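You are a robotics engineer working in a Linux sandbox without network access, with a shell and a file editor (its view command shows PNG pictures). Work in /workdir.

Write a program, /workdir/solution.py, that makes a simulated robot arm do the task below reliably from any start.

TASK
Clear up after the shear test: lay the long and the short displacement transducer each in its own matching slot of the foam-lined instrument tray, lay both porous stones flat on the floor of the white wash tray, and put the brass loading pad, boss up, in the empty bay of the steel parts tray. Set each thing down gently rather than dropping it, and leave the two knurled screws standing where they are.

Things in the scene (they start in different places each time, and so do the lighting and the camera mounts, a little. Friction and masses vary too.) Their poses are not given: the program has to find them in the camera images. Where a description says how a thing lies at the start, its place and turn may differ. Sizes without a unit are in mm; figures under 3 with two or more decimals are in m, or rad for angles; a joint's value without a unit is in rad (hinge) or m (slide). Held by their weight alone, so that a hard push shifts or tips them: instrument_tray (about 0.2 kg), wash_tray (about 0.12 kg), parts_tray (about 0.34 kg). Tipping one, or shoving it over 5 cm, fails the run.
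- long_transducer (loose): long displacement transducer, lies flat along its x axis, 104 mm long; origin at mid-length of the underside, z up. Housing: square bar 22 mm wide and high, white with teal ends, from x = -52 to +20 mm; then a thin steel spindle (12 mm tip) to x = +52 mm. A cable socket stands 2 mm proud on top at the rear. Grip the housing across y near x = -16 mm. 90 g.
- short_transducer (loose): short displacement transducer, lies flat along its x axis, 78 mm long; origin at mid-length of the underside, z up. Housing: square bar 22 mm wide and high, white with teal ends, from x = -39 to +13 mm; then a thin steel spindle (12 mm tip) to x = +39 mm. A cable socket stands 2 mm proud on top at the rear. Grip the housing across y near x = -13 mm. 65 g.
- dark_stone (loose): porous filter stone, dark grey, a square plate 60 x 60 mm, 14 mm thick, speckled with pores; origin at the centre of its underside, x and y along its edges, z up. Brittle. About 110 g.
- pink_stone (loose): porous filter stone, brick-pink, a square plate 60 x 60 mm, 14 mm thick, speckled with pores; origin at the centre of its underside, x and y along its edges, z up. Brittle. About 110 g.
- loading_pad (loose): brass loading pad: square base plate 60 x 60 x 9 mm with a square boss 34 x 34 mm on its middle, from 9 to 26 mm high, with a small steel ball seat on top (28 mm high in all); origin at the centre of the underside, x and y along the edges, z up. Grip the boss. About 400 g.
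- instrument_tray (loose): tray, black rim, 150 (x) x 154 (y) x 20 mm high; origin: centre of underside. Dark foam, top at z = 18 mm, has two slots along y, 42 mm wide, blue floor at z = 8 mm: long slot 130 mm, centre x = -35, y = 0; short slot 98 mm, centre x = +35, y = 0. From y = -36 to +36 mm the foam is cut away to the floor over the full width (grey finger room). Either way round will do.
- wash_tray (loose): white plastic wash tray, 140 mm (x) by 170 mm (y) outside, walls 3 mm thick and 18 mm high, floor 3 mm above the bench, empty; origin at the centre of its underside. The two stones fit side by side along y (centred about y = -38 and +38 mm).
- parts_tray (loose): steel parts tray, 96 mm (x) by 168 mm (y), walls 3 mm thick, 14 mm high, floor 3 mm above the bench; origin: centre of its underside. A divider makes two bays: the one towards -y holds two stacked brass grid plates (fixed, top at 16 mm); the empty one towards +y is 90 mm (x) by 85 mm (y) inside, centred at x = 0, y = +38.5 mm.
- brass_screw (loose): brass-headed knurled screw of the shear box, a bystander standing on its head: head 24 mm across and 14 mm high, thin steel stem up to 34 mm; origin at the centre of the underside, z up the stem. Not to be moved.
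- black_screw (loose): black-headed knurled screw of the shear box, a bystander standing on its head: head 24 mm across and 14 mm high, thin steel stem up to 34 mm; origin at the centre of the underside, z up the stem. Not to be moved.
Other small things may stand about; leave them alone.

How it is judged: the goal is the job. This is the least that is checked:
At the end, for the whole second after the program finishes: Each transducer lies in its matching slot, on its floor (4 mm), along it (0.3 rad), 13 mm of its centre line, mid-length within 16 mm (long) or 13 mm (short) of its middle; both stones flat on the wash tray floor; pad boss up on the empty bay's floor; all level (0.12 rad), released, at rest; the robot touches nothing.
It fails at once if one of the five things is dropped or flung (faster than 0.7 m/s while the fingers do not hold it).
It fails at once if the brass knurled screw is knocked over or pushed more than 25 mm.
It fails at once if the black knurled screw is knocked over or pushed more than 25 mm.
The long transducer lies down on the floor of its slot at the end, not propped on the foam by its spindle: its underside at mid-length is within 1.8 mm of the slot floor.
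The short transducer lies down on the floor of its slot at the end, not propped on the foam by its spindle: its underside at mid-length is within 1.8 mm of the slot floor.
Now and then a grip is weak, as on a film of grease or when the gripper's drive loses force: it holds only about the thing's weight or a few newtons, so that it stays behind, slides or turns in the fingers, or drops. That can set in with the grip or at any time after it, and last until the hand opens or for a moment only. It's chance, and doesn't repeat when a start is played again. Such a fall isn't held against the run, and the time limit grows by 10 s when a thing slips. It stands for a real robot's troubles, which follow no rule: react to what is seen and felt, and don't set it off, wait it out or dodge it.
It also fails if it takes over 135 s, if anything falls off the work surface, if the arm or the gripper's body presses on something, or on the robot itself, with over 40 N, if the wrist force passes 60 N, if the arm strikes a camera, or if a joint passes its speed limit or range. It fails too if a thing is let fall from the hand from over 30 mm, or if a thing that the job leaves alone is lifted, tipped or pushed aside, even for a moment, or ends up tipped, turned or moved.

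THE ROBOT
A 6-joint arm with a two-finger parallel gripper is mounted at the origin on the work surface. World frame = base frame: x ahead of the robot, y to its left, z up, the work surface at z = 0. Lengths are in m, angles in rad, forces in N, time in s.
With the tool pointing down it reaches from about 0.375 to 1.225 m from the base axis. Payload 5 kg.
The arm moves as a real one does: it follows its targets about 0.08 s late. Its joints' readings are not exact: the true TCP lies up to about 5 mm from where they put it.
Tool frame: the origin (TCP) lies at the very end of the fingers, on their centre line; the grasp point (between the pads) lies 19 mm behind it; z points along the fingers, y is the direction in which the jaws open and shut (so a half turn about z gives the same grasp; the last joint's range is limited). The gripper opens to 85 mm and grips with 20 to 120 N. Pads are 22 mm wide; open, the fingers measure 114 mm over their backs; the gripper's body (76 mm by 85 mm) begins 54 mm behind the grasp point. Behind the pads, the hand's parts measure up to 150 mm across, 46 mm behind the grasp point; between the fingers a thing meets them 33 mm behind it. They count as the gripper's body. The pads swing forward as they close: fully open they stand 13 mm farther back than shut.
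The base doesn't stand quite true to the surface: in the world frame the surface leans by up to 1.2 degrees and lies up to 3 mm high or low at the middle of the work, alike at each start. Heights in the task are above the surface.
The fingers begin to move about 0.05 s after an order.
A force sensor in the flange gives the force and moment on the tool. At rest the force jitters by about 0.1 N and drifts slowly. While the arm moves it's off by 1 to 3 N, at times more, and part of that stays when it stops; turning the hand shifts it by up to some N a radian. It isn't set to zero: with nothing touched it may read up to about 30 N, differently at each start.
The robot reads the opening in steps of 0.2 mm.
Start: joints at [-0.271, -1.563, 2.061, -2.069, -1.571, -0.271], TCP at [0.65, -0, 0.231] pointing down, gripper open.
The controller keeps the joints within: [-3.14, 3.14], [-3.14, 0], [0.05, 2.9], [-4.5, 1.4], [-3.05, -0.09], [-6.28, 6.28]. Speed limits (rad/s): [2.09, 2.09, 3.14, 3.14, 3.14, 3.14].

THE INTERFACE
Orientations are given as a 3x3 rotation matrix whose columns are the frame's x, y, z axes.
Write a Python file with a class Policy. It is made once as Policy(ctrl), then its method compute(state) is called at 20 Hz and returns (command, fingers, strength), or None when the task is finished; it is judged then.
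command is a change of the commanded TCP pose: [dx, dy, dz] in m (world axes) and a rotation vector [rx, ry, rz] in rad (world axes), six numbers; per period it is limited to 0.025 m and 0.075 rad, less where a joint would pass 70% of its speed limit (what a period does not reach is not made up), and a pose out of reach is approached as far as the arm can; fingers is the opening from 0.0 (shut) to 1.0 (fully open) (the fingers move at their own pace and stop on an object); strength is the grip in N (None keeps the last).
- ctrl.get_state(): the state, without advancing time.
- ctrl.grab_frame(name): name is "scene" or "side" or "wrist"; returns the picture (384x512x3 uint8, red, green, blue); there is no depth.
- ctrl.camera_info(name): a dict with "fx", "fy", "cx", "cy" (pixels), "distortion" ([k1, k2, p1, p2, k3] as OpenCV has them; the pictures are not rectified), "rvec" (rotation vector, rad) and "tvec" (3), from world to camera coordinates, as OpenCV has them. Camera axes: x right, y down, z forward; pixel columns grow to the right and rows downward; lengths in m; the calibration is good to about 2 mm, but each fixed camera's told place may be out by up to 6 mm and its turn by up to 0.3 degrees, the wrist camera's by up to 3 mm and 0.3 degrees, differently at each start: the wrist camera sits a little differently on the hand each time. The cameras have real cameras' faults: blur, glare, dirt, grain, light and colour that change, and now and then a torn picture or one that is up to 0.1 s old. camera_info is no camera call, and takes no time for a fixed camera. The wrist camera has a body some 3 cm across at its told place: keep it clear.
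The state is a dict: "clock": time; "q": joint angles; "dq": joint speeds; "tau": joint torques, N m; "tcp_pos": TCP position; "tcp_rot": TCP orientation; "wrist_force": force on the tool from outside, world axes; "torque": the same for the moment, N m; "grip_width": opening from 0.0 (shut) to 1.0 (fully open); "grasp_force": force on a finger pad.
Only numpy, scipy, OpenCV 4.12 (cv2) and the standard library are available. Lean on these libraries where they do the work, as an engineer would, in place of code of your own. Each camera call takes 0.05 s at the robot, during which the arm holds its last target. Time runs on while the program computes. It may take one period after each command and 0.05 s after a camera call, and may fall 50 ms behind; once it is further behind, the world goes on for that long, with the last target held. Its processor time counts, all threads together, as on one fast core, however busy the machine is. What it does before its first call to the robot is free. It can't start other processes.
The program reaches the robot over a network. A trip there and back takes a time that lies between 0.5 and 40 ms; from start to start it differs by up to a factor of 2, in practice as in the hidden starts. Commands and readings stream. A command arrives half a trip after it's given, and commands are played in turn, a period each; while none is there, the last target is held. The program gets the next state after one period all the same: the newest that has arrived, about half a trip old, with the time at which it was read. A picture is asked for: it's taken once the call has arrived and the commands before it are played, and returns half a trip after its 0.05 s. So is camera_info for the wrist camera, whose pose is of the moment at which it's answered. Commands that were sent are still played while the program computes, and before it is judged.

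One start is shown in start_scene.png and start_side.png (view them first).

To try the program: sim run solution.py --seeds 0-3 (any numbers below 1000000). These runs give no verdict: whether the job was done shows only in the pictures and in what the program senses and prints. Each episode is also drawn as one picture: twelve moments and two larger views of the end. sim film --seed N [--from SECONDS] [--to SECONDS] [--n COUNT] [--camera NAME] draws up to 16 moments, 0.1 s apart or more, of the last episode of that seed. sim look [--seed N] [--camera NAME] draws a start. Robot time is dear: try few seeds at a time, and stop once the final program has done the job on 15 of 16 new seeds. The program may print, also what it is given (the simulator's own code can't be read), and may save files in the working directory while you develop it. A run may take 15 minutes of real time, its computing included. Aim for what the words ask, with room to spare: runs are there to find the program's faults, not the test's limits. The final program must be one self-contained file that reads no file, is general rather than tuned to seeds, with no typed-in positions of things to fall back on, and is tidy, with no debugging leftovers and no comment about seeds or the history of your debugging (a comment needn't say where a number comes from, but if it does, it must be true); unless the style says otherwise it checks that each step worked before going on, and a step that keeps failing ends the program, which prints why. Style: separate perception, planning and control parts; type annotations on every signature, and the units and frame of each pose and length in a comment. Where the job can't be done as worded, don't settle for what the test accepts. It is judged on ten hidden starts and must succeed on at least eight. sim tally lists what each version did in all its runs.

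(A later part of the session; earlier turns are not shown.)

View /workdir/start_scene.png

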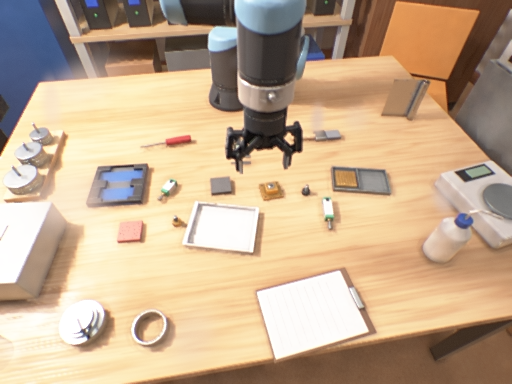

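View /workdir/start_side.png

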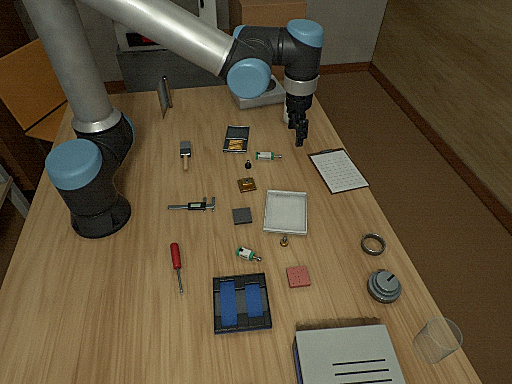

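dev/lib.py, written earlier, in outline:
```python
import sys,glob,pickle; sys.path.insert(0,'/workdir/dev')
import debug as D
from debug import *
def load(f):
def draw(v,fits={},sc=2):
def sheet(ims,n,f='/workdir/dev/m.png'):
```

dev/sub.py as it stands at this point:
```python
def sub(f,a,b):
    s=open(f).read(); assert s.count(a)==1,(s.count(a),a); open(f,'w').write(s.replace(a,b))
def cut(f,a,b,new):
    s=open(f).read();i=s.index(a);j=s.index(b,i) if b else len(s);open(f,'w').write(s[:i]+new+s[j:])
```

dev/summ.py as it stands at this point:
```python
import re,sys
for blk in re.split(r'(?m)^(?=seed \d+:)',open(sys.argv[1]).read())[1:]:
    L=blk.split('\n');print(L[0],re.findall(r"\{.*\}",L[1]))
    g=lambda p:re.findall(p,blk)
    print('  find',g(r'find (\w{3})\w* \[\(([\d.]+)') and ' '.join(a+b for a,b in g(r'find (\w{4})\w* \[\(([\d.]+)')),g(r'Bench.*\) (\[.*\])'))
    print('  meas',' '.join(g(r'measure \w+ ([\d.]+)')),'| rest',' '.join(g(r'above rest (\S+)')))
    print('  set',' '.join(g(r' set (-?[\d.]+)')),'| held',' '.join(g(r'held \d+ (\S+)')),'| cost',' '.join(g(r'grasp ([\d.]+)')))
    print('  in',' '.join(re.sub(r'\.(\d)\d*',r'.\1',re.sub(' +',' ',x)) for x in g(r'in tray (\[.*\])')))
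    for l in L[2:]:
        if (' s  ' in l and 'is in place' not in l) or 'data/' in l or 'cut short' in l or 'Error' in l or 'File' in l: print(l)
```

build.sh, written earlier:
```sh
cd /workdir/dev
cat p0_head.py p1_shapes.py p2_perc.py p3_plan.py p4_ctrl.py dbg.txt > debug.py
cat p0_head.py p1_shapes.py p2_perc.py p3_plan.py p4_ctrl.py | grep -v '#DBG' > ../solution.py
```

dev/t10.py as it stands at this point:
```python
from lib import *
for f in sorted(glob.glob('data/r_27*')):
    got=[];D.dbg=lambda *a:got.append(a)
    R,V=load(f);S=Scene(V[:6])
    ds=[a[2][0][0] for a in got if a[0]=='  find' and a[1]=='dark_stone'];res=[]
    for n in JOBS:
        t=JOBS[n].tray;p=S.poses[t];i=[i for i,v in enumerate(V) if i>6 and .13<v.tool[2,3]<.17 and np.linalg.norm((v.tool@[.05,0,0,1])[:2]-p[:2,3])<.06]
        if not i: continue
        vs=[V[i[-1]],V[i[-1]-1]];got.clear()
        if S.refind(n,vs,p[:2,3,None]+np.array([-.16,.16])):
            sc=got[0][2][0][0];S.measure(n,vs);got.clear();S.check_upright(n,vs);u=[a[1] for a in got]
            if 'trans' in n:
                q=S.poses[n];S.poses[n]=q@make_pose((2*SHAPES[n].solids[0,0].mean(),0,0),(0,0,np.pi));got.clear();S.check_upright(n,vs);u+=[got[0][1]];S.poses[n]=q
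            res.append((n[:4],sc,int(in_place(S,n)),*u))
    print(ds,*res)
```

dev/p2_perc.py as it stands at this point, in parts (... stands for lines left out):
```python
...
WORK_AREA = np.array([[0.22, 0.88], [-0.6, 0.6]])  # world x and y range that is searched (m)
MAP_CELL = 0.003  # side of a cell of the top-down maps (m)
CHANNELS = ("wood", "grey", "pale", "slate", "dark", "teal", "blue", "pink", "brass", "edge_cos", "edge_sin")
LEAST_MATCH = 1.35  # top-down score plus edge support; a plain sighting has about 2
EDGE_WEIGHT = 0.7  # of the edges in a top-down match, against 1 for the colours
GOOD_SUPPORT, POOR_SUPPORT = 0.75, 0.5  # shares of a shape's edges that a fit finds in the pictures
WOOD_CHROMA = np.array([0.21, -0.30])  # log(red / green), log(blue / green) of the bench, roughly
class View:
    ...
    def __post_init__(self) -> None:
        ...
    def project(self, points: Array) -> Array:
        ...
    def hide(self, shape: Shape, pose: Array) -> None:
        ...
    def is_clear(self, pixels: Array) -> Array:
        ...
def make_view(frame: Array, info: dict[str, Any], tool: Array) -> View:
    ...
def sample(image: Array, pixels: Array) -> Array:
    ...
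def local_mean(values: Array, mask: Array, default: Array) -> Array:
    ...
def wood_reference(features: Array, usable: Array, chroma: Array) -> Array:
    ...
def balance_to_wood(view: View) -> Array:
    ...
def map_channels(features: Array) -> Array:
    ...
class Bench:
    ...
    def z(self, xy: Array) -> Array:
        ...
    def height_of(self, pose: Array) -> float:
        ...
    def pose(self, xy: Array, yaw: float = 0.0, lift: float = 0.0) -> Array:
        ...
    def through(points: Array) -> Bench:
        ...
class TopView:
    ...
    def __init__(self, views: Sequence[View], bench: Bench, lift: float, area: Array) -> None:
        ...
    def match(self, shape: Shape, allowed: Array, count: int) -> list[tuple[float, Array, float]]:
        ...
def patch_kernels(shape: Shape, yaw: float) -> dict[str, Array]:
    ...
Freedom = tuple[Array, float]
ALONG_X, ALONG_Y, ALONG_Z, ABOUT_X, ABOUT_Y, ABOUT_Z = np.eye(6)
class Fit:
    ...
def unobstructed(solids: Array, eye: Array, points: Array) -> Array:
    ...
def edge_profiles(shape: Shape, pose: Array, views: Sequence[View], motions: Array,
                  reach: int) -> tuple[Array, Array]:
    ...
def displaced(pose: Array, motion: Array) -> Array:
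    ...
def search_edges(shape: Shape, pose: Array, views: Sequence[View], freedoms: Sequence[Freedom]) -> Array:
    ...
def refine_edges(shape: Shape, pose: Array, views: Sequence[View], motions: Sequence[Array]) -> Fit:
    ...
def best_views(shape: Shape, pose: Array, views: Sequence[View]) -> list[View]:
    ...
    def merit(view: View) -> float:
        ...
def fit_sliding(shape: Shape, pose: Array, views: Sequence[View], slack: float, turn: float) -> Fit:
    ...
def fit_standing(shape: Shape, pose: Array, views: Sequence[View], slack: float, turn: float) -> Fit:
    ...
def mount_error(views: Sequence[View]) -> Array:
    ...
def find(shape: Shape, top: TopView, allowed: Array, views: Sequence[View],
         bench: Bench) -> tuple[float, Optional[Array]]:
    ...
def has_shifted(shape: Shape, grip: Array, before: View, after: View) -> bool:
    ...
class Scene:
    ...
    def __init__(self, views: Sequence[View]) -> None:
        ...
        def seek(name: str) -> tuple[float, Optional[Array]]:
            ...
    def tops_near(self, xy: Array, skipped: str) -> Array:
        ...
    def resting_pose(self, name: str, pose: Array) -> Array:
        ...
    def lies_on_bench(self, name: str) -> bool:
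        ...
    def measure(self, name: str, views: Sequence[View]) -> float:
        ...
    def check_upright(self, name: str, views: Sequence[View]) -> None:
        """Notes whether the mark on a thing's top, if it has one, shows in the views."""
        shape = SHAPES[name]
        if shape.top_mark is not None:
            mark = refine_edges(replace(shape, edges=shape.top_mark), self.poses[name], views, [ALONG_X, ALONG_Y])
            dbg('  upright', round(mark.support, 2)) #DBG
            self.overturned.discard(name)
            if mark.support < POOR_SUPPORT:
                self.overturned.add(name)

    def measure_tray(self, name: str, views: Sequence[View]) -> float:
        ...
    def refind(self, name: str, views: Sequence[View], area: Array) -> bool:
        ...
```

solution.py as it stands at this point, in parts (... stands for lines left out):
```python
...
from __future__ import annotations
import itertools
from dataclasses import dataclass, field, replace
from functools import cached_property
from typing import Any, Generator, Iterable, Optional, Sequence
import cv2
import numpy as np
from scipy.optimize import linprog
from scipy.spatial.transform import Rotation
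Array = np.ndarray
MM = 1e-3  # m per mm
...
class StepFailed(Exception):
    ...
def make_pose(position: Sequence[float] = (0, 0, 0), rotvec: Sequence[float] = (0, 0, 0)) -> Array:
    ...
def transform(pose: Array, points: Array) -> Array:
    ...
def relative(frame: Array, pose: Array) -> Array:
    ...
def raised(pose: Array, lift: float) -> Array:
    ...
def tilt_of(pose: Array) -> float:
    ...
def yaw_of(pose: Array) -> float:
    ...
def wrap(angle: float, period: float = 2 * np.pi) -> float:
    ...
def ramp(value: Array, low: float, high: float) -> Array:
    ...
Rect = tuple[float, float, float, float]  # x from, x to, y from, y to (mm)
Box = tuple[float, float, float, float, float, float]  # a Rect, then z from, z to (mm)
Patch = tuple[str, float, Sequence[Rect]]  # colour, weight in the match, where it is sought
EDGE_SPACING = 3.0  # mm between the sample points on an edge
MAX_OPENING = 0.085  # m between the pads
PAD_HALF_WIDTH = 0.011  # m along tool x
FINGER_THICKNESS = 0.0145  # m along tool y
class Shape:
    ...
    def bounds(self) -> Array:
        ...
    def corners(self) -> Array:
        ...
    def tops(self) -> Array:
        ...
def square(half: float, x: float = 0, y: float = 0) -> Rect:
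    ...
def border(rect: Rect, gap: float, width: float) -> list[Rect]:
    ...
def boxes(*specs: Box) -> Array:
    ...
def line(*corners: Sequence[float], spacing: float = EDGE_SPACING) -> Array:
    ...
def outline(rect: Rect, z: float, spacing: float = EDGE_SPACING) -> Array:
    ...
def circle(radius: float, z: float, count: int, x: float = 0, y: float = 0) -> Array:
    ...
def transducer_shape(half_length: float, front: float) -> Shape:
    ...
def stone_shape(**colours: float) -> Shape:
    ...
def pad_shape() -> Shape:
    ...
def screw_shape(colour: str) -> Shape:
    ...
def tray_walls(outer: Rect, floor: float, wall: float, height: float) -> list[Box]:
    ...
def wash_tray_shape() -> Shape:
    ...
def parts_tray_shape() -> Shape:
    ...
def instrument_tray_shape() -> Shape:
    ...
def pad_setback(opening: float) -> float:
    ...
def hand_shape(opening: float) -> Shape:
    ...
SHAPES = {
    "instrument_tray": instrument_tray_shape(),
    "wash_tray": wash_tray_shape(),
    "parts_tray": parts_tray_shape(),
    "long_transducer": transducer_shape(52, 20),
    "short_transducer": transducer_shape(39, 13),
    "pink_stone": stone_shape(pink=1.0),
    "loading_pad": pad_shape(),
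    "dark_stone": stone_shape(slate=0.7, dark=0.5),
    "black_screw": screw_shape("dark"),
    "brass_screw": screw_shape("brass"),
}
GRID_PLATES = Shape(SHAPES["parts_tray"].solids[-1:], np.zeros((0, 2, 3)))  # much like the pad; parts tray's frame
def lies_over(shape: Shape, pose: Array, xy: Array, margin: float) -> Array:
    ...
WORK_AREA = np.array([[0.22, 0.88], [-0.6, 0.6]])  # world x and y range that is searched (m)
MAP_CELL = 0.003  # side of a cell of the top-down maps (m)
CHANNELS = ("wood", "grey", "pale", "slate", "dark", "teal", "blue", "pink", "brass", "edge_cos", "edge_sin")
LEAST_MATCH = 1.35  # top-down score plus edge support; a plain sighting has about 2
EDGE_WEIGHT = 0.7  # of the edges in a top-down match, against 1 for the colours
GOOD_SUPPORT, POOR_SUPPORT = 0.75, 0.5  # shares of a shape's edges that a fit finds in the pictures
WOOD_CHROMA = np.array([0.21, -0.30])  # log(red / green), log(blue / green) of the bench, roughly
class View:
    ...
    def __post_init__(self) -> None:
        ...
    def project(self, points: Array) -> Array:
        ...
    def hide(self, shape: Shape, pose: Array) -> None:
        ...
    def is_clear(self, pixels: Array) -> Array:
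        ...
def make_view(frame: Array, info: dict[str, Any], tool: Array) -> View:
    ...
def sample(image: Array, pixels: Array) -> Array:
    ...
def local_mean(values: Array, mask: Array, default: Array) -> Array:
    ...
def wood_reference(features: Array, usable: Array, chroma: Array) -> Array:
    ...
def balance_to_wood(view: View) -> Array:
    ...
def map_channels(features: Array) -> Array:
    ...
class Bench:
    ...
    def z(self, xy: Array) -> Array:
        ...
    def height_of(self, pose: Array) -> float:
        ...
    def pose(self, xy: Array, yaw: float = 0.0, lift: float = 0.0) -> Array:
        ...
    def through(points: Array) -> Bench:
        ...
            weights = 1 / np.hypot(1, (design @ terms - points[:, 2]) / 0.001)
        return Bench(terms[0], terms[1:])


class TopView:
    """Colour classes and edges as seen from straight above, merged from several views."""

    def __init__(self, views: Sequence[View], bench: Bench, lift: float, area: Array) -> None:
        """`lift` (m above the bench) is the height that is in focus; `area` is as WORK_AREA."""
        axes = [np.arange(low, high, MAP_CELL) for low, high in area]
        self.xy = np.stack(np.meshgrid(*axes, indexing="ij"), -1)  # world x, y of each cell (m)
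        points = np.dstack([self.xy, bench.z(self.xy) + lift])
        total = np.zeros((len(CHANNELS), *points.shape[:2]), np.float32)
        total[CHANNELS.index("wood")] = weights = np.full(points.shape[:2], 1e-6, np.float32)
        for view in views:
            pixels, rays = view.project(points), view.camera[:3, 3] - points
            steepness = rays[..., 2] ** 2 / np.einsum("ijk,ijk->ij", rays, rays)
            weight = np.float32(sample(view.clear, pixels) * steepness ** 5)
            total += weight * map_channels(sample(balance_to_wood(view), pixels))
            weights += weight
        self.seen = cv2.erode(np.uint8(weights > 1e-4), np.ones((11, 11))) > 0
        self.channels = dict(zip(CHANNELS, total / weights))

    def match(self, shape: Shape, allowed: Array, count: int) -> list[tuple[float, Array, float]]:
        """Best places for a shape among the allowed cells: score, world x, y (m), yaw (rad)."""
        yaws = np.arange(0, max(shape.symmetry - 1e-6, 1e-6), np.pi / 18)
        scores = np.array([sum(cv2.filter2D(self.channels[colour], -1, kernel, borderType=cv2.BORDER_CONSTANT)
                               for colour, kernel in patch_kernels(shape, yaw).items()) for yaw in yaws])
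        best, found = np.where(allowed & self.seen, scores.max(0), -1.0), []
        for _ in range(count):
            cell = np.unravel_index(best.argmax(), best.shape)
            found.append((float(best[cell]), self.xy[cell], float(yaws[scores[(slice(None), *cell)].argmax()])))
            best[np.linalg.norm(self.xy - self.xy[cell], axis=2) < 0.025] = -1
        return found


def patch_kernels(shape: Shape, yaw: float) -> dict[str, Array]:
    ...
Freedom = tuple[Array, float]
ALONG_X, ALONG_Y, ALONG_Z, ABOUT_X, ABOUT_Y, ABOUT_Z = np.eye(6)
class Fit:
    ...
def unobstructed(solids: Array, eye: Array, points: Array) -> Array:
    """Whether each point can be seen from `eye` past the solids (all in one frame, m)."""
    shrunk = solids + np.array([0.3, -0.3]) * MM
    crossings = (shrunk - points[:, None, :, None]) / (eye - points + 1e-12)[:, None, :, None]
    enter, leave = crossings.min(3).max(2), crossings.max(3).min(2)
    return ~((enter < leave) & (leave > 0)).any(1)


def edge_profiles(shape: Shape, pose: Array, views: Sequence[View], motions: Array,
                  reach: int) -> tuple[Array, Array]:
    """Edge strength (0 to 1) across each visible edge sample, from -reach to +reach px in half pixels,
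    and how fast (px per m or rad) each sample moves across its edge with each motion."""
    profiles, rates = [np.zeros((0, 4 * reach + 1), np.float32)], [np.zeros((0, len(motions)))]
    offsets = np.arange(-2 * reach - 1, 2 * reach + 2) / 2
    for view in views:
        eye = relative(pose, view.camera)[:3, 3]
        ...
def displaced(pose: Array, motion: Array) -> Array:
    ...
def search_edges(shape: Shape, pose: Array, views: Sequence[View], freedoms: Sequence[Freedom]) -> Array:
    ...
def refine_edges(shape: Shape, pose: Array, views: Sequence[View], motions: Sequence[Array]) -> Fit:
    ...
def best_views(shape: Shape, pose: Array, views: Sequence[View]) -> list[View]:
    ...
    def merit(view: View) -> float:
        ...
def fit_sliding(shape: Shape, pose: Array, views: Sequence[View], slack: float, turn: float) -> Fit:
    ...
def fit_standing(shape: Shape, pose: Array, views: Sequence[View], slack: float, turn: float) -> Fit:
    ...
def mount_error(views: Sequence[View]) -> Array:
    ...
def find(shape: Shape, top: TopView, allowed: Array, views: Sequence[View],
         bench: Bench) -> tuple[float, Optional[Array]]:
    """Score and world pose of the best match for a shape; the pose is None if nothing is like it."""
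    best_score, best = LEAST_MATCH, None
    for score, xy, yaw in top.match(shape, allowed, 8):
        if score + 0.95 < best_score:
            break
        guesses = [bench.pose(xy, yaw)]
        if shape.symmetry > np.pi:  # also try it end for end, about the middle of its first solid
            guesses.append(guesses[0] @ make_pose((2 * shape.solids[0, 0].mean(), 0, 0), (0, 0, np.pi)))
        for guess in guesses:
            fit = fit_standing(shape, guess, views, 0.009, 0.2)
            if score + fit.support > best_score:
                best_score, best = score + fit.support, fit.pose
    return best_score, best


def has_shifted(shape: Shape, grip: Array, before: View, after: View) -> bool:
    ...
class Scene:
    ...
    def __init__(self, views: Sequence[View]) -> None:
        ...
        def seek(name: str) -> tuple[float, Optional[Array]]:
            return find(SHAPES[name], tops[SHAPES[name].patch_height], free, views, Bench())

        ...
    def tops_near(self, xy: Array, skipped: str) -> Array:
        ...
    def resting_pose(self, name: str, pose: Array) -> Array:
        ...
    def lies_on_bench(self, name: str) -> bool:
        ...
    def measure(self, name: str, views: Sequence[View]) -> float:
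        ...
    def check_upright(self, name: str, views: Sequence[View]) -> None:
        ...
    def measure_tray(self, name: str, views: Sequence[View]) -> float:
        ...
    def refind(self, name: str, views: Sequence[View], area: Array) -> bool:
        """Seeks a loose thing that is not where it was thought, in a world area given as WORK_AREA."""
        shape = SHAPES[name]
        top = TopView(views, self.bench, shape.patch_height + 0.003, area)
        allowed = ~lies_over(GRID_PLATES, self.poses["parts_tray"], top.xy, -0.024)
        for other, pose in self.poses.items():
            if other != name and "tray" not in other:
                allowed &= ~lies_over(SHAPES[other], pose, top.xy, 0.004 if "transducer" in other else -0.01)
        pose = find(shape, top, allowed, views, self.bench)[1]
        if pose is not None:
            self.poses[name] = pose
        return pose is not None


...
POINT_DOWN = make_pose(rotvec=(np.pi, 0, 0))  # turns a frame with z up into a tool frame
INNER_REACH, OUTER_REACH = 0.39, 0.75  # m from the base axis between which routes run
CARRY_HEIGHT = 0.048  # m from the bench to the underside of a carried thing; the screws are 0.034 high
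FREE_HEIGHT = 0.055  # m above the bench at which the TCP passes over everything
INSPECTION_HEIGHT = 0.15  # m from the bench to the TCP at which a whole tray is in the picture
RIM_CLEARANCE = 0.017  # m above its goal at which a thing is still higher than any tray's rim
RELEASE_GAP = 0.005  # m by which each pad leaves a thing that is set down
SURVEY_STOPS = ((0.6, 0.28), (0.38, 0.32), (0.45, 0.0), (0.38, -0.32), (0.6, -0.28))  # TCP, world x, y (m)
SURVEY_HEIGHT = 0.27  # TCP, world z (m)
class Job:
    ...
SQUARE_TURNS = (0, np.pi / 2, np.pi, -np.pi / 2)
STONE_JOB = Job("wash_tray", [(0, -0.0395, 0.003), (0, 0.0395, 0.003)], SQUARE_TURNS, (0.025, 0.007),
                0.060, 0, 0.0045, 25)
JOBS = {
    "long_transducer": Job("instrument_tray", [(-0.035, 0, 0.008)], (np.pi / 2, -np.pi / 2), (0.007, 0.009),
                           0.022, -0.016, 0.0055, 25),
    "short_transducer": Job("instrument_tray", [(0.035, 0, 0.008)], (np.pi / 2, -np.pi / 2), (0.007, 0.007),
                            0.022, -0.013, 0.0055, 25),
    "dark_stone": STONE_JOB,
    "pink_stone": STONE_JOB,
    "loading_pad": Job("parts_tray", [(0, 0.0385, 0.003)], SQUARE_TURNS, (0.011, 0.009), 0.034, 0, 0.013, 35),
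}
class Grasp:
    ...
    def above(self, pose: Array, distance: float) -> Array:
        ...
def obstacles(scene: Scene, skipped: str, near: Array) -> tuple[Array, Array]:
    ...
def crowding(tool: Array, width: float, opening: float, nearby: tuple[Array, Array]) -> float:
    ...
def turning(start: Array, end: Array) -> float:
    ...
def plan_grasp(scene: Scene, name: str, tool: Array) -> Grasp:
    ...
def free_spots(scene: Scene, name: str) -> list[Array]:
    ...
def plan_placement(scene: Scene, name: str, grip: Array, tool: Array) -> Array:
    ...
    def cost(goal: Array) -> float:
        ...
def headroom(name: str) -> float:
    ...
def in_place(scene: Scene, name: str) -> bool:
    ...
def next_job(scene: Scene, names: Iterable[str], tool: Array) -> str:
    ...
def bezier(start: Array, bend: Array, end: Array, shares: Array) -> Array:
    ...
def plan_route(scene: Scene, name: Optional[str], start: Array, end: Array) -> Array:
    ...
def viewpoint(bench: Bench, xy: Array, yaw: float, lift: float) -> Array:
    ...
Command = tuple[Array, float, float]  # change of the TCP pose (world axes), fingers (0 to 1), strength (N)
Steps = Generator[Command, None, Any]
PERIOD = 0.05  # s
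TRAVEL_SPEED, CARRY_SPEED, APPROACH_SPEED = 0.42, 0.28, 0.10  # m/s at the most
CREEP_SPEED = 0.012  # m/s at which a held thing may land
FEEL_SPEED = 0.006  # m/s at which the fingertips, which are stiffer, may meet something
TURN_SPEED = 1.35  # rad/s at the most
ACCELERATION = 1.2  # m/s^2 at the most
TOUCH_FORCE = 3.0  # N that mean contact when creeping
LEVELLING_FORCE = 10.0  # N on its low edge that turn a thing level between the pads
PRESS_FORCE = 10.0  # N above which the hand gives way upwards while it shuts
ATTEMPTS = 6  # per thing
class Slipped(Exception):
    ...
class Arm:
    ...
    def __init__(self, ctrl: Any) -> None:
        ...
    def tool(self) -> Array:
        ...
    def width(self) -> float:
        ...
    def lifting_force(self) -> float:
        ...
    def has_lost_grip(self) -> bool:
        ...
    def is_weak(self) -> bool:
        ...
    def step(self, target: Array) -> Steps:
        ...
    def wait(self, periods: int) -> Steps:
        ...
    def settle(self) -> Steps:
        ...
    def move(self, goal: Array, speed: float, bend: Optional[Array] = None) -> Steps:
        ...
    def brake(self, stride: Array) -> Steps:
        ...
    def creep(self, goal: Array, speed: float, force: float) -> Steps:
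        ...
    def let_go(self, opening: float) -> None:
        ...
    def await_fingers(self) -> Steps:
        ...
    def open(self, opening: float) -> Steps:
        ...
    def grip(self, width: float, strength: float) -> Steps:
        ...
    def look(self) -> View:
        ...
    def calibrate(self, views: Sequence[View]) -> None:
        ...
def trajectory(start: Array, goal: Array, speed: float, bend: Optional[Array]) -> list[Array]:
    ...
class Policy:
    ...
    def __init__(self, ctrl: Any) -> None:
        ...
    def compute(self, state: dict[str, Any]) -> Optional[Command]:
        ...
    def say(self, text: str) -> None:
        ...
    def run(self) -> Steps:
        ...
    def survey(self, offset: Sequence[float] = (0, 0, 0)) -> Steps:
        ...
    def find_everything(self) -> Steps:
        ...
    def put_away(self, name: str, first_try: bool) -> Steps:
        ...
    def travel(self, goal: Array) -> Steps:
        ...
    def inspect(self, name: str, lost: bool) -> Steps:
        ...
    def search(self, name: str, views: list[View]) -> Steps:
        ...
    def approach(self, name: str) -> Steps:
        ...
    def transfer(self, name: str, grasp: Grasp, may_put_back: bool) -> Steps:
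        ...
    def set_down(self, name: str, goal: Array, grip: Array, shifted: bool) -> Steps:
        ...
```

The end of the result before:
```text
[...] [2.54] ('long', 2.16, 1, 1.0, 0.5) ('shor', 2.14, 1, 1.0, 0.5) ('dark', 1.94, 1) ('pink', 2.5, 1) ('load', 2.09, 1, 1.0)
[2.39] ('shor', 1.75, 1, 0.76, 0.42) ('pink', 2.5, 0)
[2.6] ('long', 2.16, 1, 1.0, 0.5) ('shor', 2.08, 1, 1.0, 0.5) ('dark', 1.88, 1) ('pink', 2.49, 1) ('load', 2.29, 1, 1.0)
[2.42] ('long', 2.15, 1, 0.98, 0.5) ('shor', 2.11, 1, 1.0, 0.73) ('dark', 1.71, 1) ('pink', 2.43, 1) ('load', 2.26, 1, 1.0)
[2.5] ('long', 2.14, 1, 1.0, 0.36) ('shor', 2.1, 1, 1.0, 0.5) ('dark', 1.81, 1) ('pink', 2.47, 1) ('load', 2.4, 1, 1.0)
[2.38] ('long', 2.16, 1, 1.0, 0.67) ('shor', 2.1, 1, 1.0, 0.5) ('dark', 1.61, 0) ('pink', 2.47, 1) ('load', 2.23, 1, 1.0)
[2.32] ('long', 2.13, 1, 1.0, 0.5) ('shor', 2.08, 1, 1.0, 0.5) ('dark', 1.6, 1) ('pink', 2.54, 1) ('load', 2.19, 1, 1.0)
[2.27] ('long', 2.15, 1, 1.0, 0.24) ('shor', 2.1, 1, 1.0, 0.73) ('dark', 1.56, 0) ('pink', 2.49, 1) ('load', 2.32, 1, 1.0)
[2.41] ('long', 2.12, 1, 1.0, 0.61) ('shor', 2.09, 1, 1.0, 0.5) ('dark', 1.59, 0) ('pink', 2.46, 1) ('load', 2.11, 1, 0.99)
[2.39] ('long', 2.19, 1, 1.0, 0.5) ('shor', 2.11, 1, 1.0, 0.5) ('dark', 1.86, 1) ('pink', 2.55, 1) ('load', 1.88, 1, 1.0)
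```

```bash
cd /workdir; sed -i 's/if mark.support < POOR_SUPPORT/if mark.support < GOOD_SUPPORT/' dev/p2_perc.py; sh dev/build.sh; cat > dev/t11.py <<'E'
from lib import *
out=[]
for f in sorted(glob.glob('data/r_27*'))[8:12]:
    D.dbg=lambda *a:0
    R,V=load(f);S=Scene(V[:6]);n='dark_stone';D.dbg=print
    t=JOBS[n].tray;p=S.poses[t];i=[i for i,v in enumerate(V) if i>6 and .13<v.tool[2,3]<.17 and np.linalg.norm((v.tool@[.05,0,0,1])[:2]-p[:2,3])<.06]
    vs=[V[i[-1]],V[i[-1]-1]];S.measure_tray(t,vs[:1]);S.refind(n,vs,p[:2,3,None]+np.array([-.16,.16]));S.measure(n,vs);print(relative(S.poses[t],S.poses[n])[:3,3],in_place(S,n))
    c=TopView(vs,S.bench,.014,p[:2,3,None]+np.array([-.16,.16])).channels
    out+=[draw(vs[0],S.poses,1)]+[cv2.cvtColor(np.uint8(cv2.resize(c[k],(512,384))*255),8) for k in('slate','dark')]
sheet(out,3)
E
python3 dev/t11.py
```

View /workdir/dev/m.png

```text
  tray 0.98 [1.791 2.629 0.   ] -0.003
  find dark_stone [(1.61, 1.0, 0.336, -0.433, 1.36), (1.58, 0.94, 0.342, -0.402, 1.35)]
  measure dark_stone 0.59 [-7.672  0.052  1.031] yaw -0.003 above rest -6.4 tilt 0.02 0.31
[0.    0.06  0.009] False
  tray 0.96 [-1.742  2.019  0.   ] 0.01
  find dark_stone [(1.6, 0.81, 0.654, -0.011, 0.19)]
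  measure dark_stone 0.8 [-0.001 -0.005 -0.01 ] yaw -0.0 above rest 1.2 tilt 0.02 0.02
[-0.    -0.039  0.003] True
  tray 0.97 [ 1.479 -1.828 -0.   ] 0.003
  find dark_stone [(1.56, 1.0, 0.576, 0.441, 1.26), (1.49, 0.88, 0.567, 0.41, 1.28)]
  measure dark_stone 0.63 [10.454 -0.194  8.799] yaw 0.011 above rest 0.5 tilt 0.29 0.29
[-0.001 -0.062  0.012] False
  tray 0.97 [-1.953 -0.522  0.   ] -0.003
  find dark_stone [(1.59, 0.92, 0.67, 0.02, 0.28), (1.56, 0.9, 0.662, 0.05, 0.25)]
  measure dark_stone 0.67 [-0.005 -0.02  -0.008] yaw -0.0 above rest -2.1 tilt 0.02 0.02
[-0.    -0.052  0.002] False
```

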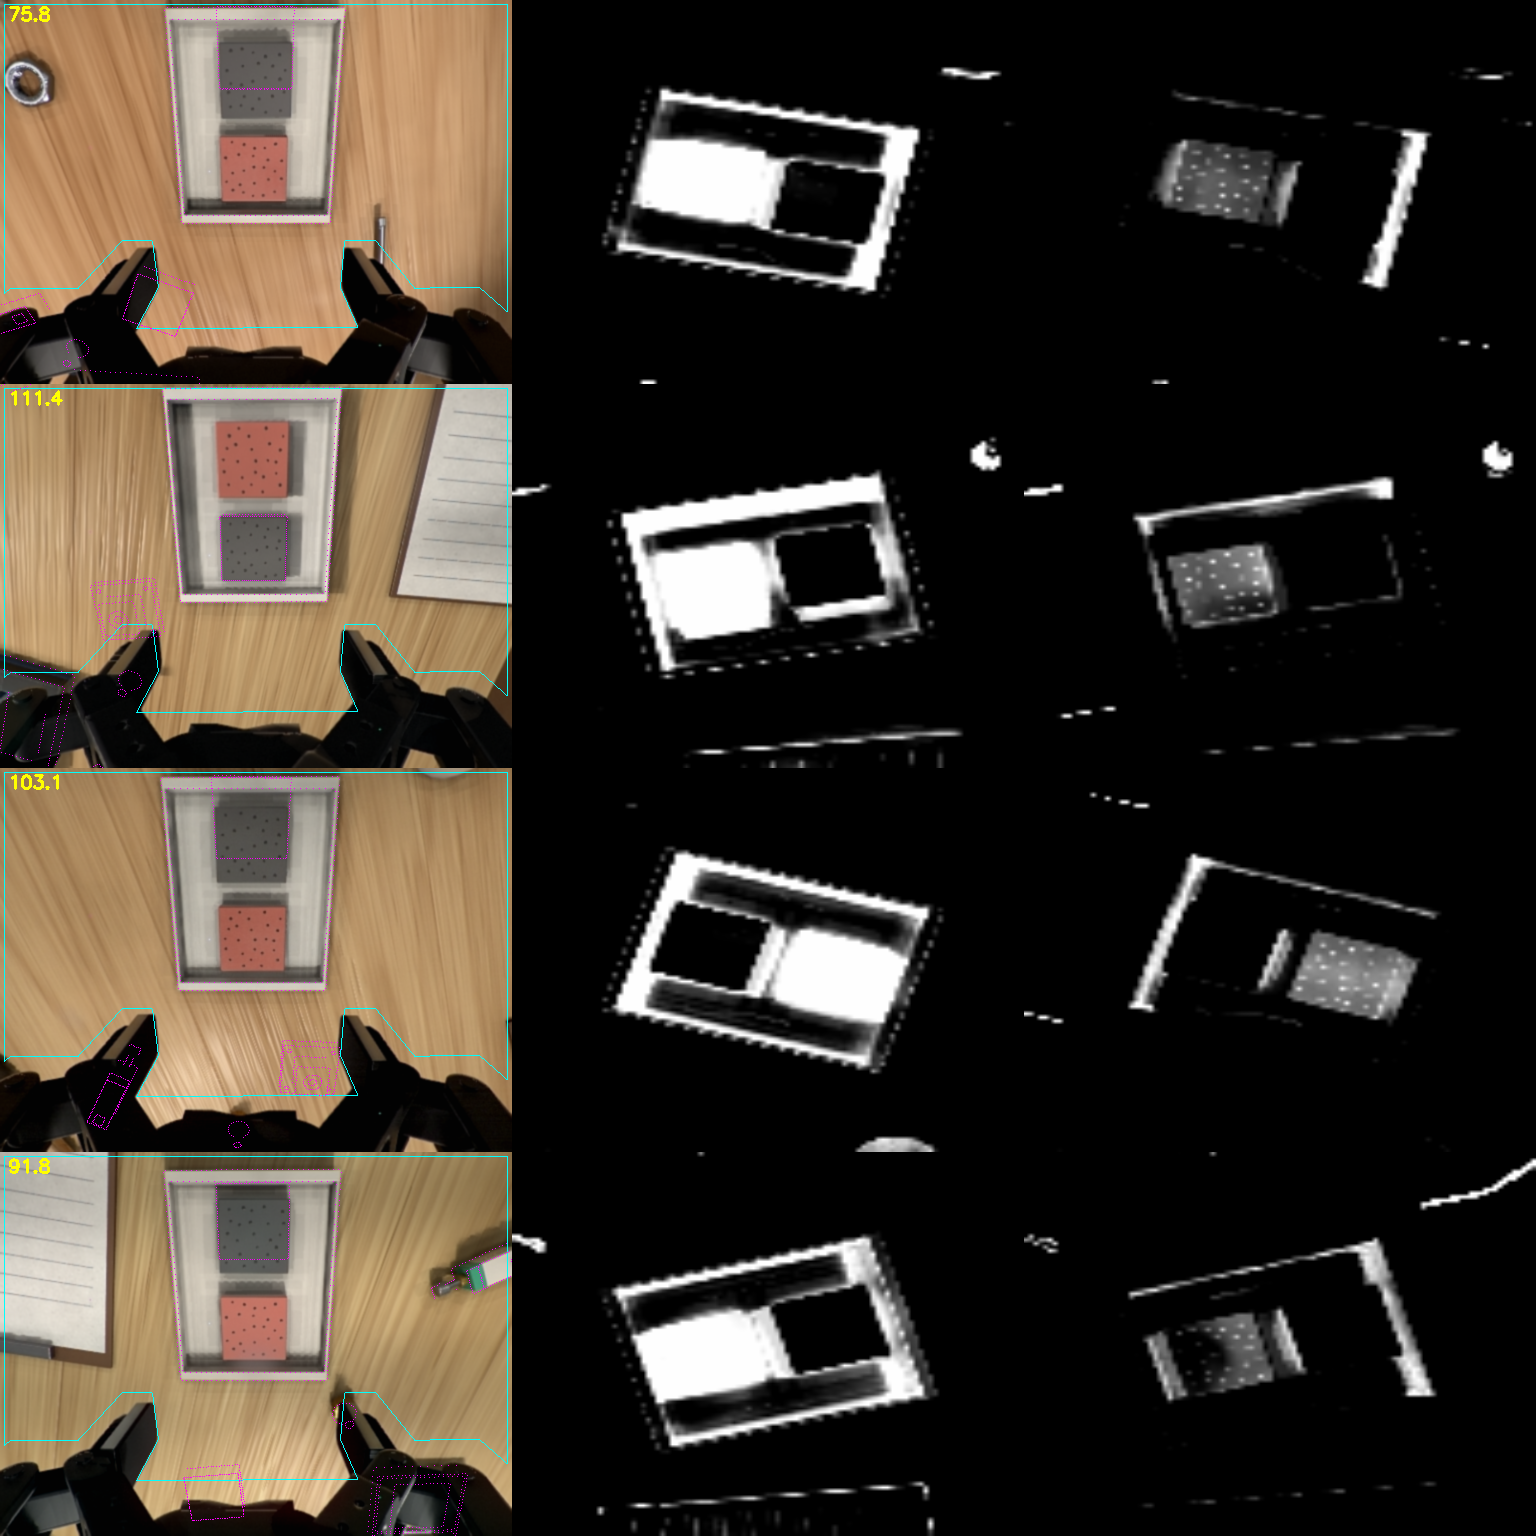

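```bash
cd /workdir/dev; python3 - <<'E'
from sub import *
f='p2_perc.py'
sub(f,"allowed: Array, count: int)","allowed: Array, spacing: float)")
sub(f,'"""Best places for a shape among the allowed cells: score, world x, y (m), yaw (rad)."""','"""A shape\'s best places among the allowed cells, `spacing` (m) apart: score, world x, y (m), yaw (rad)."""')
sub(f,"for _ in range(count):","for _ in range(12):")
sub(f,"axis=2) < 0.025] = -1","axis=2) < spacing] = -1")
sub(f,"""views: Sequence[View],
         bench: Bench) -> tuple[float, Optional[Array]]:
    \"\"\"Score and world pose of the best match for a shape; the pose is None if nothing is like it.\"\"\"""","""views: Sequence[View], bench: Bench,
         spacing: float) -> tuple[float, Optional[Array]]:
    \"\"\"Score and world pose of a shape's best match, of candidates `spacing` (m) apart; no pose if all are poor.\"\"\"""")
sub(f,"top.match(shape, allowed, 8)","top.match(shape, allowed, spacing)")
sub(f,"free, views, Bench())","free, views, Bench(), 0.025)")
sub(f,"allowed, views, self.bench)[1]","allowed, views, self.bench, 0.008)[1]")
E
sh build.sh; cd ..; awk 'length>120{print FILENAME": "FNR}' solution.py; OMP_NUM_THREADS=1 python3 dev/t10.py | grep -o "('dark[^)]*)"|tr '\n' ' '; sim run dev/debug.py --seeds 24,18,300,301 > dev/out.txt; python3 dev/summ.py dev/out.txt; grep upright dev/out.txt | tr -d '\n'
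```

```text
('dark', 1.79, 1) ('dark', 1.74, 1) ('dark', 1.83, 1) ('dark', 1.94, 1) ('dark', 1.88, 1) ('dark', 1.71, 1) ('dark', 1.81, 1) ('dark', 1.8, 1) ('dark', 1.6, 1) ('dark', 1.69, 1) ('dark', 1.74, 1) ('dark', 1.86, 1) seed 24: ran (78.77 s, 5.05 s of it while the program computed) ["{'wrist_N': 20.64, 'joint_speed': 0.52}"]
  find inst2.42 wash2.41 part2.02 long1.95 shor1.84 pink2.3 load2.04 dark2.39 blac2.07 bras1.81 bras1.63 ['[-0.1 12.9  0.2  1.8 -1.4  1.6 -1.   0.4 -0.8 -0.3]']
  meas 0.99 0.9 0.94 0.73 0.99 0.98 1.0 0.95 0.95 0.92 0.98 0.99 | rest -3.5 0.8 0.3 0.5 -2.1 1.9 1.2 1.3 -0.9 0.0 -0.6 -0.8
  set 1.1 -1.5 1.1 -1.2 1.0 | held 0.95 0.57 1.0 1.0 0.92 0.62 1.0 1.0 1.0 0.68 | cost 0.03 0.02 0.02 0.02 0.02
  in [36.7 1.3 8.2] [ 1.1 -38.0 3.1] [-34.5 -3.1 8.5] [ 0.4 35.5 2.7] [-0.3 37.8 2.7]
      77.3 s  done: all five things were seen in their places
    data/r_27875_11820_124.pkl
seed 18: stopped at 145.01 s: out of time (145.01 s, 9.26 s of it while the program computed) ["{'wrist_N': 27.67, 'joint_speed': 0.6}"]
  find inst2.33 wash2.1 part2.34 long2.16 shor2.0 pink2.36 load2.0 dark2.02 blac2.14 bras1.84 bras1.62 bras1.53 dark1.3 dark1.23 dark1.49 dark1.38 shor2.1 shor1.99 dark1.3 dark1.31 ['[ 0.9 -0.6 -0.4  0.7 -1.2 -1.2  0.5  0.5 -0.3  6.1]']
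  meas 0.89 0.99 0.98 0.97 0.98 0.97 0.97 0.98 1.0 1.0 0.59 0.82 0.66 0.77 0.93 0.95 1.0 0.73 0.74 0.41 0.73 0.44 0.46 0.87 0.59 0.67 0.49 0.77 0.93 0.39 0.88 0.79 0.73 0.72 0.51 | rest -3.6 -2.4 -1.3 1.2 -2.2 -2.0 -2.1 -0.7 -3.3 0.2 -0.8 -4.4 -11.6 -18.0 0.0 0.0 -3.2 -0.1 -10.3 0.0 -20.2 -1.8 -4.6 0.0 -0.0 -0.1 -0.3 -15.9 -20.3 0.0 -25.8 -0.0 -0.1 -10.9 -22.3
  set -0.6 1.5 -4.0 -1.2 -0.0 3.3 9.5 | held 1.0 0.39 0.96 0.88 0.41 1.0 1.0 1.0 1.0 | cost 0.02 0.02 0.02 0.02 0.02 5.04 0.6 1.05 0.11 2.71
  in [36.1 1.0 7.2] [ 0.5 38.5 3.3] [-20.0 353.0 -0.6] [-35.8 -0.6 7.7] [396.3 178.8 21.1] [399.6 185.5 5.1] [34.2 -0.1 11.2] [373.8 191.3 6.3] [ 7.9 -1.9 16.6] [372.7 194.5 16.0] [ 5.4 -7.0 6.1]
      40.4 s  long_transducer is not held firmly: putting it back
      46.3 s  long_transducer is not in place
      80.2 s  dark_stone is not in place
      86.8 s  the fingers met something beside dark_stone
      88.8 s  dark_stone is not in place
     101.5 s  short_transducer is not in place
     108.2 s  no proper grip on dark_stone: 18 mm, 25 N
     110.4 s  dark_stone is not in place
     112.5 s  short_transducer is not where it was seen
     113.8 s  short_transducer is not in place
     116.0 s  dark_stone is not where it was seen
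     117.3 s  dark_stone is not in place
     129.4 s  short_transducer is not in place
     137.4 s  no proper grip on dark_stone: 8 mm, 24 N
seed 300: ran (71.16 s, 4.95 s of it while the program computed) ["{'wrist_N': 15.35, 'joint_speed': 0.46}"]
  find inst2.24 wash2.23 part2.22 long1.84 shor1.97 pink2.37 load2.14 dark2.35 blac2.12 bras1.84 bras1.5 ['[-0.2 -0.6 -0.6 -1.4  0.1  3.7 -0.3  1.7  1.4 12.1]']
  meas 0.89 0.98 0.89 0.8 0.99 0.97 0.97 0.96 0.99 0.94 0.94 0.99 | rest -0.6 -2.0 -0.4 0.1 -0.3 -3.0 0.5 -2.8 0.3 -0.1 2.4 1.8
  set -1.2 -1.2 1.7 1.7 0.4 | held 1.0 0.96 1.0 1.0 1.0 0.86 1.0 0.64 1.0 0.96 | cost 0.02 0.02 0.02 0.02 0.02
  in [ 1.9 -40.4 2.4] [-0.7 38.9 3.0 ] [35.6 -3.0 8.1] [-34.9 0.3 8.1 ] [ 1.0 35.8 3.5]
      69.8 s  done: all five things were seen in their places
    data/r_27872_11825_316.pkl
seed 301: ran (96.86 s, 5.53 s of it while the program computed) ["{'wrist_N': 17.27, 'joint_speed': 0.48}"]
  find inst2.32 wash2.49 part2.51 long2.11 shor2.05 pink2.28 load2.19 dark2.52 blac1.9 bras1.91 dark1.54 ['[ 1.1 -0.4 -2.8  0.3  0.5  0.8 -1.9  1.  -2.3 -0.7]']
  meas 0.98 0.99 0.95 0.69 0.89 1.0 0.64 0.53 0.35 0.7 1.0 0.84 0.75 1.0 0.97 0.98 0.96 0.99 1.0 | rest -0.0 -0.1 0.8 0.3 -0.8 -2.0 -0.1 0.0 0.0 -1.3 0.1 -1.2 -0.3 0.4 0.1 0.8 -0.6 1.4 -1.3
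  set -1.6 -2.3 -1.6 1.7 0.6 1.6 1.2 | held 1.0 1.0 1.0 1.0 1.0 1.0 0.95 1.0 1.0 0.68 1.0 0.86 | cost 0.02 0.02 0.02 0.1 0.08 0.02 0.02
  in [-33.9 -0.1 7.9] [ 1.2 -41.0 3.0] [-0.4 39.4 2.3] [ -0.0 -61.9 11.3 ] [ -0.6 -39.5 2.9] [ 2.0 36.4 3.2] [34.8 0.4 8.4]
      60.0 s  dark_stone is not in place
      95.4 s  done: all five things were seen in their places
    data/r_27893_11824_824.pkl
      upright 0.76      upright 1.0      upright 1.0      upright 1.0      upright 1.0      upright 1.0      upright 1.0      upright 0.96      upright 0.75      upright 0.71      upright 0.99      upright 1.0      upright 1.0      upright 1.0      upright 1.0      upright 1.0
```

```bash
cd /workdir; awk '/^seed 18/,/^seed 300/' dev/out.txt | sed -n '14,20p;44,125p' | cut -c1-170;  awk '/^seed 301/,0' dev/out.txt | grep -A32 'pick pink\|pick dark' | cut -c1-150 | head -60; sim film --seed 18 --from 70 --to 112 --n 16 --camera wrist
```

```text
      find brass_screw [(1.84, 0.84, 0.538, 0.19, -0.2)]
      find brass_screw [(1.62, 0.76, 0.617, -0.249, -0.2), (1.42, 0.75, 0.536, -0.13, -0.2)]
      find brass_screw [(1.53, 0.61, 0.536, -0.453, -0.2), (1.29, 0.63, 0.559, -0.213, -0.2)]
    Bench(height=np.float64(-0.005763067018151967), slope=array([ 0.009, -0.016])) [ 0.9 -0.6 -0.4  0.7 -1.2 -1.2  0.5  0.5 -0.3  6.1]
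      tray 1.0 [-0.065 -0.268 -0.   ] 0.002
      tray 0.94 [-0.238  0.036  0.   ] 0.001
      tray 0.92 [0.281 0.22  0.   ] 0.002
      35.0 s  loading_pad is in place
    35.0 pick long_transducer
      measure long_transducer 0.98 [-0.006 -0.437 -2.163] yaw -0.002 above rest -2.2 tilt 0.02 0.02
      grasp 0.02 0.046 [-0.016  0.   ]
      gripped 21.4 25.5
      40.4 s  long_transducer is not held firmly: putting it back
    44.4   set -4.0
      measure long_transducer 0.97 [-0.147 -0.509 -1.366] yaw -0.002 above rest -2.0 tilt 0.02 0.02
      upright 1.0
      in tray [-20.053 353.021  -0.604] -0.565
      46.3 s  long_transducer is not in place
    46.3 pick long_transducer
      measure long_transducer 0.97 [-0.027  0.156 -1.544] yaw -0.001 above rest -2.1 tilt 0.02 0.02
      grasp 0.02 0.046 [-0.016  0.   ]
      gripped 21.4 25.4
      held 17 0.41
    55.4   set -1.2
      tray 0.98 [0.065 0.155 0.   ] 0.001
      measure long_transducer 0.98 [ 0.458 -0.764 -0.704] yaw -0.005 above rest -0.7 tilt 0.02 0.02
      measure short_transducer 1.0 [ 0.073 -0.135 -2.6  ] yaw 0.006 above rest -3.3 tilt 0.02 0.02
      upright 1.0
      in tray [-35.825  -0.603   7.787] -1.576
      57.3 s  long_transducer is in place
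    57.3 pick dark_stone
      measure dark_stone 1.0 [-1.402 -1.509  0.226] yaw 0.001 above rest 0.2 tilt 0.02 0.02
      grasp 0.02 0.084 [0. 0.]
      gripped 59.0 25.3
      held 25 1.0
      held 25 1.0
    67.5   set -0.0
      tray 0.92 [-1.738 -1.082 -0.   ] -0.0
      measure dark_stone 0.59 [-0.458  0.522 -0.751] yaw -0.009 above rest -0.8 tilt 0.02 0.02
      find dark_stone [(1.3, 0.83, 0.369, -0.371, 0.22), (1.25, 0.77, 0.373, -0.389, 0.22)]
      find dark_stone [(1.23, 0.77, 0.369, -0.371, 0.22), (1.13, 0.69, 0.377, -0.391, 0.23)]
      find dark_stone [(1.49, 0.67, 0.724, -0.159, 0.03), (1.41, 0.84, 0.252, 0.213, 0.09)]
      measure dark_stone 0.82 [ 0.175  2.039 -1.822] yaw 0.002 above rest -4.4 tilt 0.09 0.09
      in tray [396.314 178.885  21.169] -0.199
      80.2 s  dark_stone is not in place
    80.2 pick dark_stone
      measure dark_stone 0.66 [  0.42    4.548 -10.355] yaw -0.005 above rest -11.6 tilt 0.02 0.09
      grasp 5.04 0.084 [0.006 0.   ]
      86.8 s  the fingers met something beside dark_stone
      measure dark_stone 0.77 [ 1.515  1.568 -6.177] yaw 0.014 above rest -18.0 tilt 0.02 0.09
      in tray [399.63  185.511   5.161] -0.19
      88.8 s  dark_stone is not in place
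    88.8 pick short_transducer
      measure short_transducer 0.93 [1.19  0.155 4.291] yaw -0.007 above rest 0.0 tilt 0.02 0.11
      grasp 0.6 0.03 [-0.013  0.   ]
      gripped 21.1 24.9
      held 19 1.0
    99.8   set 3.3
      tray 0.98 [-0.002 -0.038 -0.   ] -0.001
      measure short_transducer 0.95 [ 0.157 -0.79   3.244] yaw 0.002 above rest 0.0 tilt 0.02 0.11
      measure long_transducer 1.0 [-0.291 -0.848 -2.941] yaw -0.008 above rest -3.2 tilt 0.02 0.02
      measure dark_stone 0.73 [-5.865  2.751 21.35 ] yaw -0.017 above rest -0.1 tilt 0.02 0.21
      upright 0.96
      in tray [34.211 -0.1   11.232] -1.568
     101.5 s  short_transducer is not in place
    101.5 pick dark_stone
      measure dark_stone 0.74 [  2.087  -3.167 -10.288] yaw -0.01 above rest -10.3 tilt 0.23 0.21
      grasp 1.05 0.084 [0. 0.]
      gripped 17.6 25.4
     108.2 s  no proper grip on dark_stone: 18 mm, 25 N
      measure dark_stone 0.41 [-1.685 -1.935  9.946] yaw -0.076 above rest 0.0 tilt 0.02 0.2
      find dark_stone [(1.38, 0.65, 0.7, -0.15, -0.05), (1.26, 0.53, 0.7, -0.15, 1.52)]
      measure dark_stone 0.73 [ 0.014 -0.004 -0.024] yaw -0.001 above rest -20.2 tilt 0.02 0.23
      in tray [373.857 191.397   6.307] -0.282
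     110.4 s  dark_stone is not in place
    110.4 pick short_transducer
      measure short_transducer 0.44 [10.078  2.751  5.331] yaw -0.021 above rest -1.8 tilt 0.32 0.29
     112.5 s  short_transducer is not where it was seen
      tray 0.57 [7.278 3.657 0.   ] -0.083
      measure short_transducer 0.46 [8.483 2.349 2.087] yaw -0.076 above rest -4.6 tilt 0.29 0.29
      find short_transducer [(2.1, 1.12, 0.692, -0.101, -1.62), (1.8, 1.12, 0.693, -0.082, 1.53)]
      measure short_transducer 0.87 [ 3.005  0.492 11.454] yaw 0.005 above rest 0.0 tilt 0.02 0.02
      measure long_transducer 0.59 [ 2.48  -6.542  3.705] yaw -0.03 above rest -0.0 tilt 0.07 0.14
      measure dark_stone 0.67 [-1.396  4.444 25.111] yaw 0.008 above rest -0.1 tilt 0.02 0.37
      upright 0.75
      in tray [ 7.985 -1.977 16.665] -1.563
     113.8 s  short_transducer is not in place
    113.8 pick dark_stone
      measure dark_stone 0.49 [ 1.619 -1.887  0.32 ] yaw -0.014 above rest -0.3 tilt 0.28 0.4
    22.8 pick dark_stone
      measure dark_stone 0.95 [-1.421  0.972  0.815] yaw -0.002 above rest 0.8 tilt 0.01 0.01
      grasp 0.02 0.084 [0. 0.]
      gripped 59.0 25.6
      held 25 1.0
      held 25 1.0
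    33.7   set -2.3
      tray 0.95 [-1.975  1.998  0.   ] 0.002
      measure dark_stone 0.69 [-0.611  0.484  0.311] yaw 0.01 above rest 0.3 tilt 0.01 0.01
      in tray [  1.285 -41.015   3.093] 0.008
      35.6 s  dark_stone is in place
    35.6 pick pink_stone
      measure pink_stone 0.89 [-1.347  1.423 -0.807] yaw -0.005 above rest -0.8 tilt 0.01 0.01
      grasp 0.02 0.084 [0. 0.]
      gripped 59.0 25.7
      held 25 1.0
      held 25 1.0
    45.2   set -1.6
      tray 0.98 [0.036 0.001 0.   ] -0.0
      measure pink_stone 1.0 [-0.353  0.011 -2.023] yaw 0.001 above rest -2.0 tilt 0.01 0.01
      measure dark_stone 0.64 [-0.275 11.464 -0.093] yaw 0.01 above rest -0.1 tilt 0.01 0.01
      in tray [-0.403 39.494  2.393] 0.001
      47.2 s  pink_stone is in place
    47.2 pick dark_stone
      measure dark_stone 0.53 [ 0.693  9.57  -0.036] yaw -0.005 above rest 0.0 tilt 0.01 0.01
      grasp 0.1 0.078 [0. 0.]
      gripped 59.0 25.2
      held 21 0.95
    58.1   set 1.7
      tray 0.94 [ 0.15  -1.758 -0.   ] 0.002
      measure dark_stone 0.35 [ 0.417 -9.668 -0.   ] yaw 0.014 above rest 0.0 tilt 0.01 0.01
      find dark_stone [(1.54, 0.99, 0.339, 0.367, 0.03), (1.43, 0.88, 0.339, 0.367, 0.03)]
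      measure dark_stone 0.7 [ 0.762 -4.293 -6.546] yaw -0.031 above rest -1.3 tilt 0.31 0.31
      measure pink_stone 1.0 [-0.305 -1.573  0.683] yaw 0.003 above rest 0.1 tilt 0.01 0.01
      in tray [ -0.093 -61.904  11.34 ] -0.006
      60.0 s  dark_stone is not in place
    60.0 pick dark_stone
      measure dark_stone 0.84 [ 0.062  0.002 -0.813] yaw -0.0 above rest -1.2 tilt 0.31 0.31
      grasp 0.08 0.078 [0. 0.]
      gripped 59.0 25.9
      held 25 1.0
    69.8   set 0.6
      tray 0.98 [ 0.05   0.379 -0.   ] -0.0
      measure dark_stone 0.75 [-0.571  0.379 -0.257] yaw 0.007 above rest -0.3 tilt 0.01 0.01
      measure pink_stone 1.0 [ 0.005 -0.025  0.405] yaw 0.001 above rest 0.4 tilt 0.01 0.01
      in tray [ -0.608 -39.503   2.923] 0.007
      71.7 s  dark_stone is in place
    71.7 pick loading_pad
      measure loading_pad 0.97 [1.052 1.947 0.117] yaw -0.005 above rest 0.1 tilt 0.01 0.01
      grasp 0.02 0.058 [0. 0.]
      gripped 32.9 34.5
      held 25 1.0
      held 25 0.68
    80.8   set 1.6
      tray 1.0 [-2.584  2.049  0.   ] -0.0
      measure loading_pad 0.98 [-0.006  0.547  0.76 ] yaw 0.003 above rest 0.8 tilt 0.01 0.01
      upright 1.0
      in tray [ 2.026 36.452  3.228] 1.574
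      82.7 s  loading_pad is in place
    82.7 pick short_transducer
picture: /workdir/pics/part_0_18.png
```

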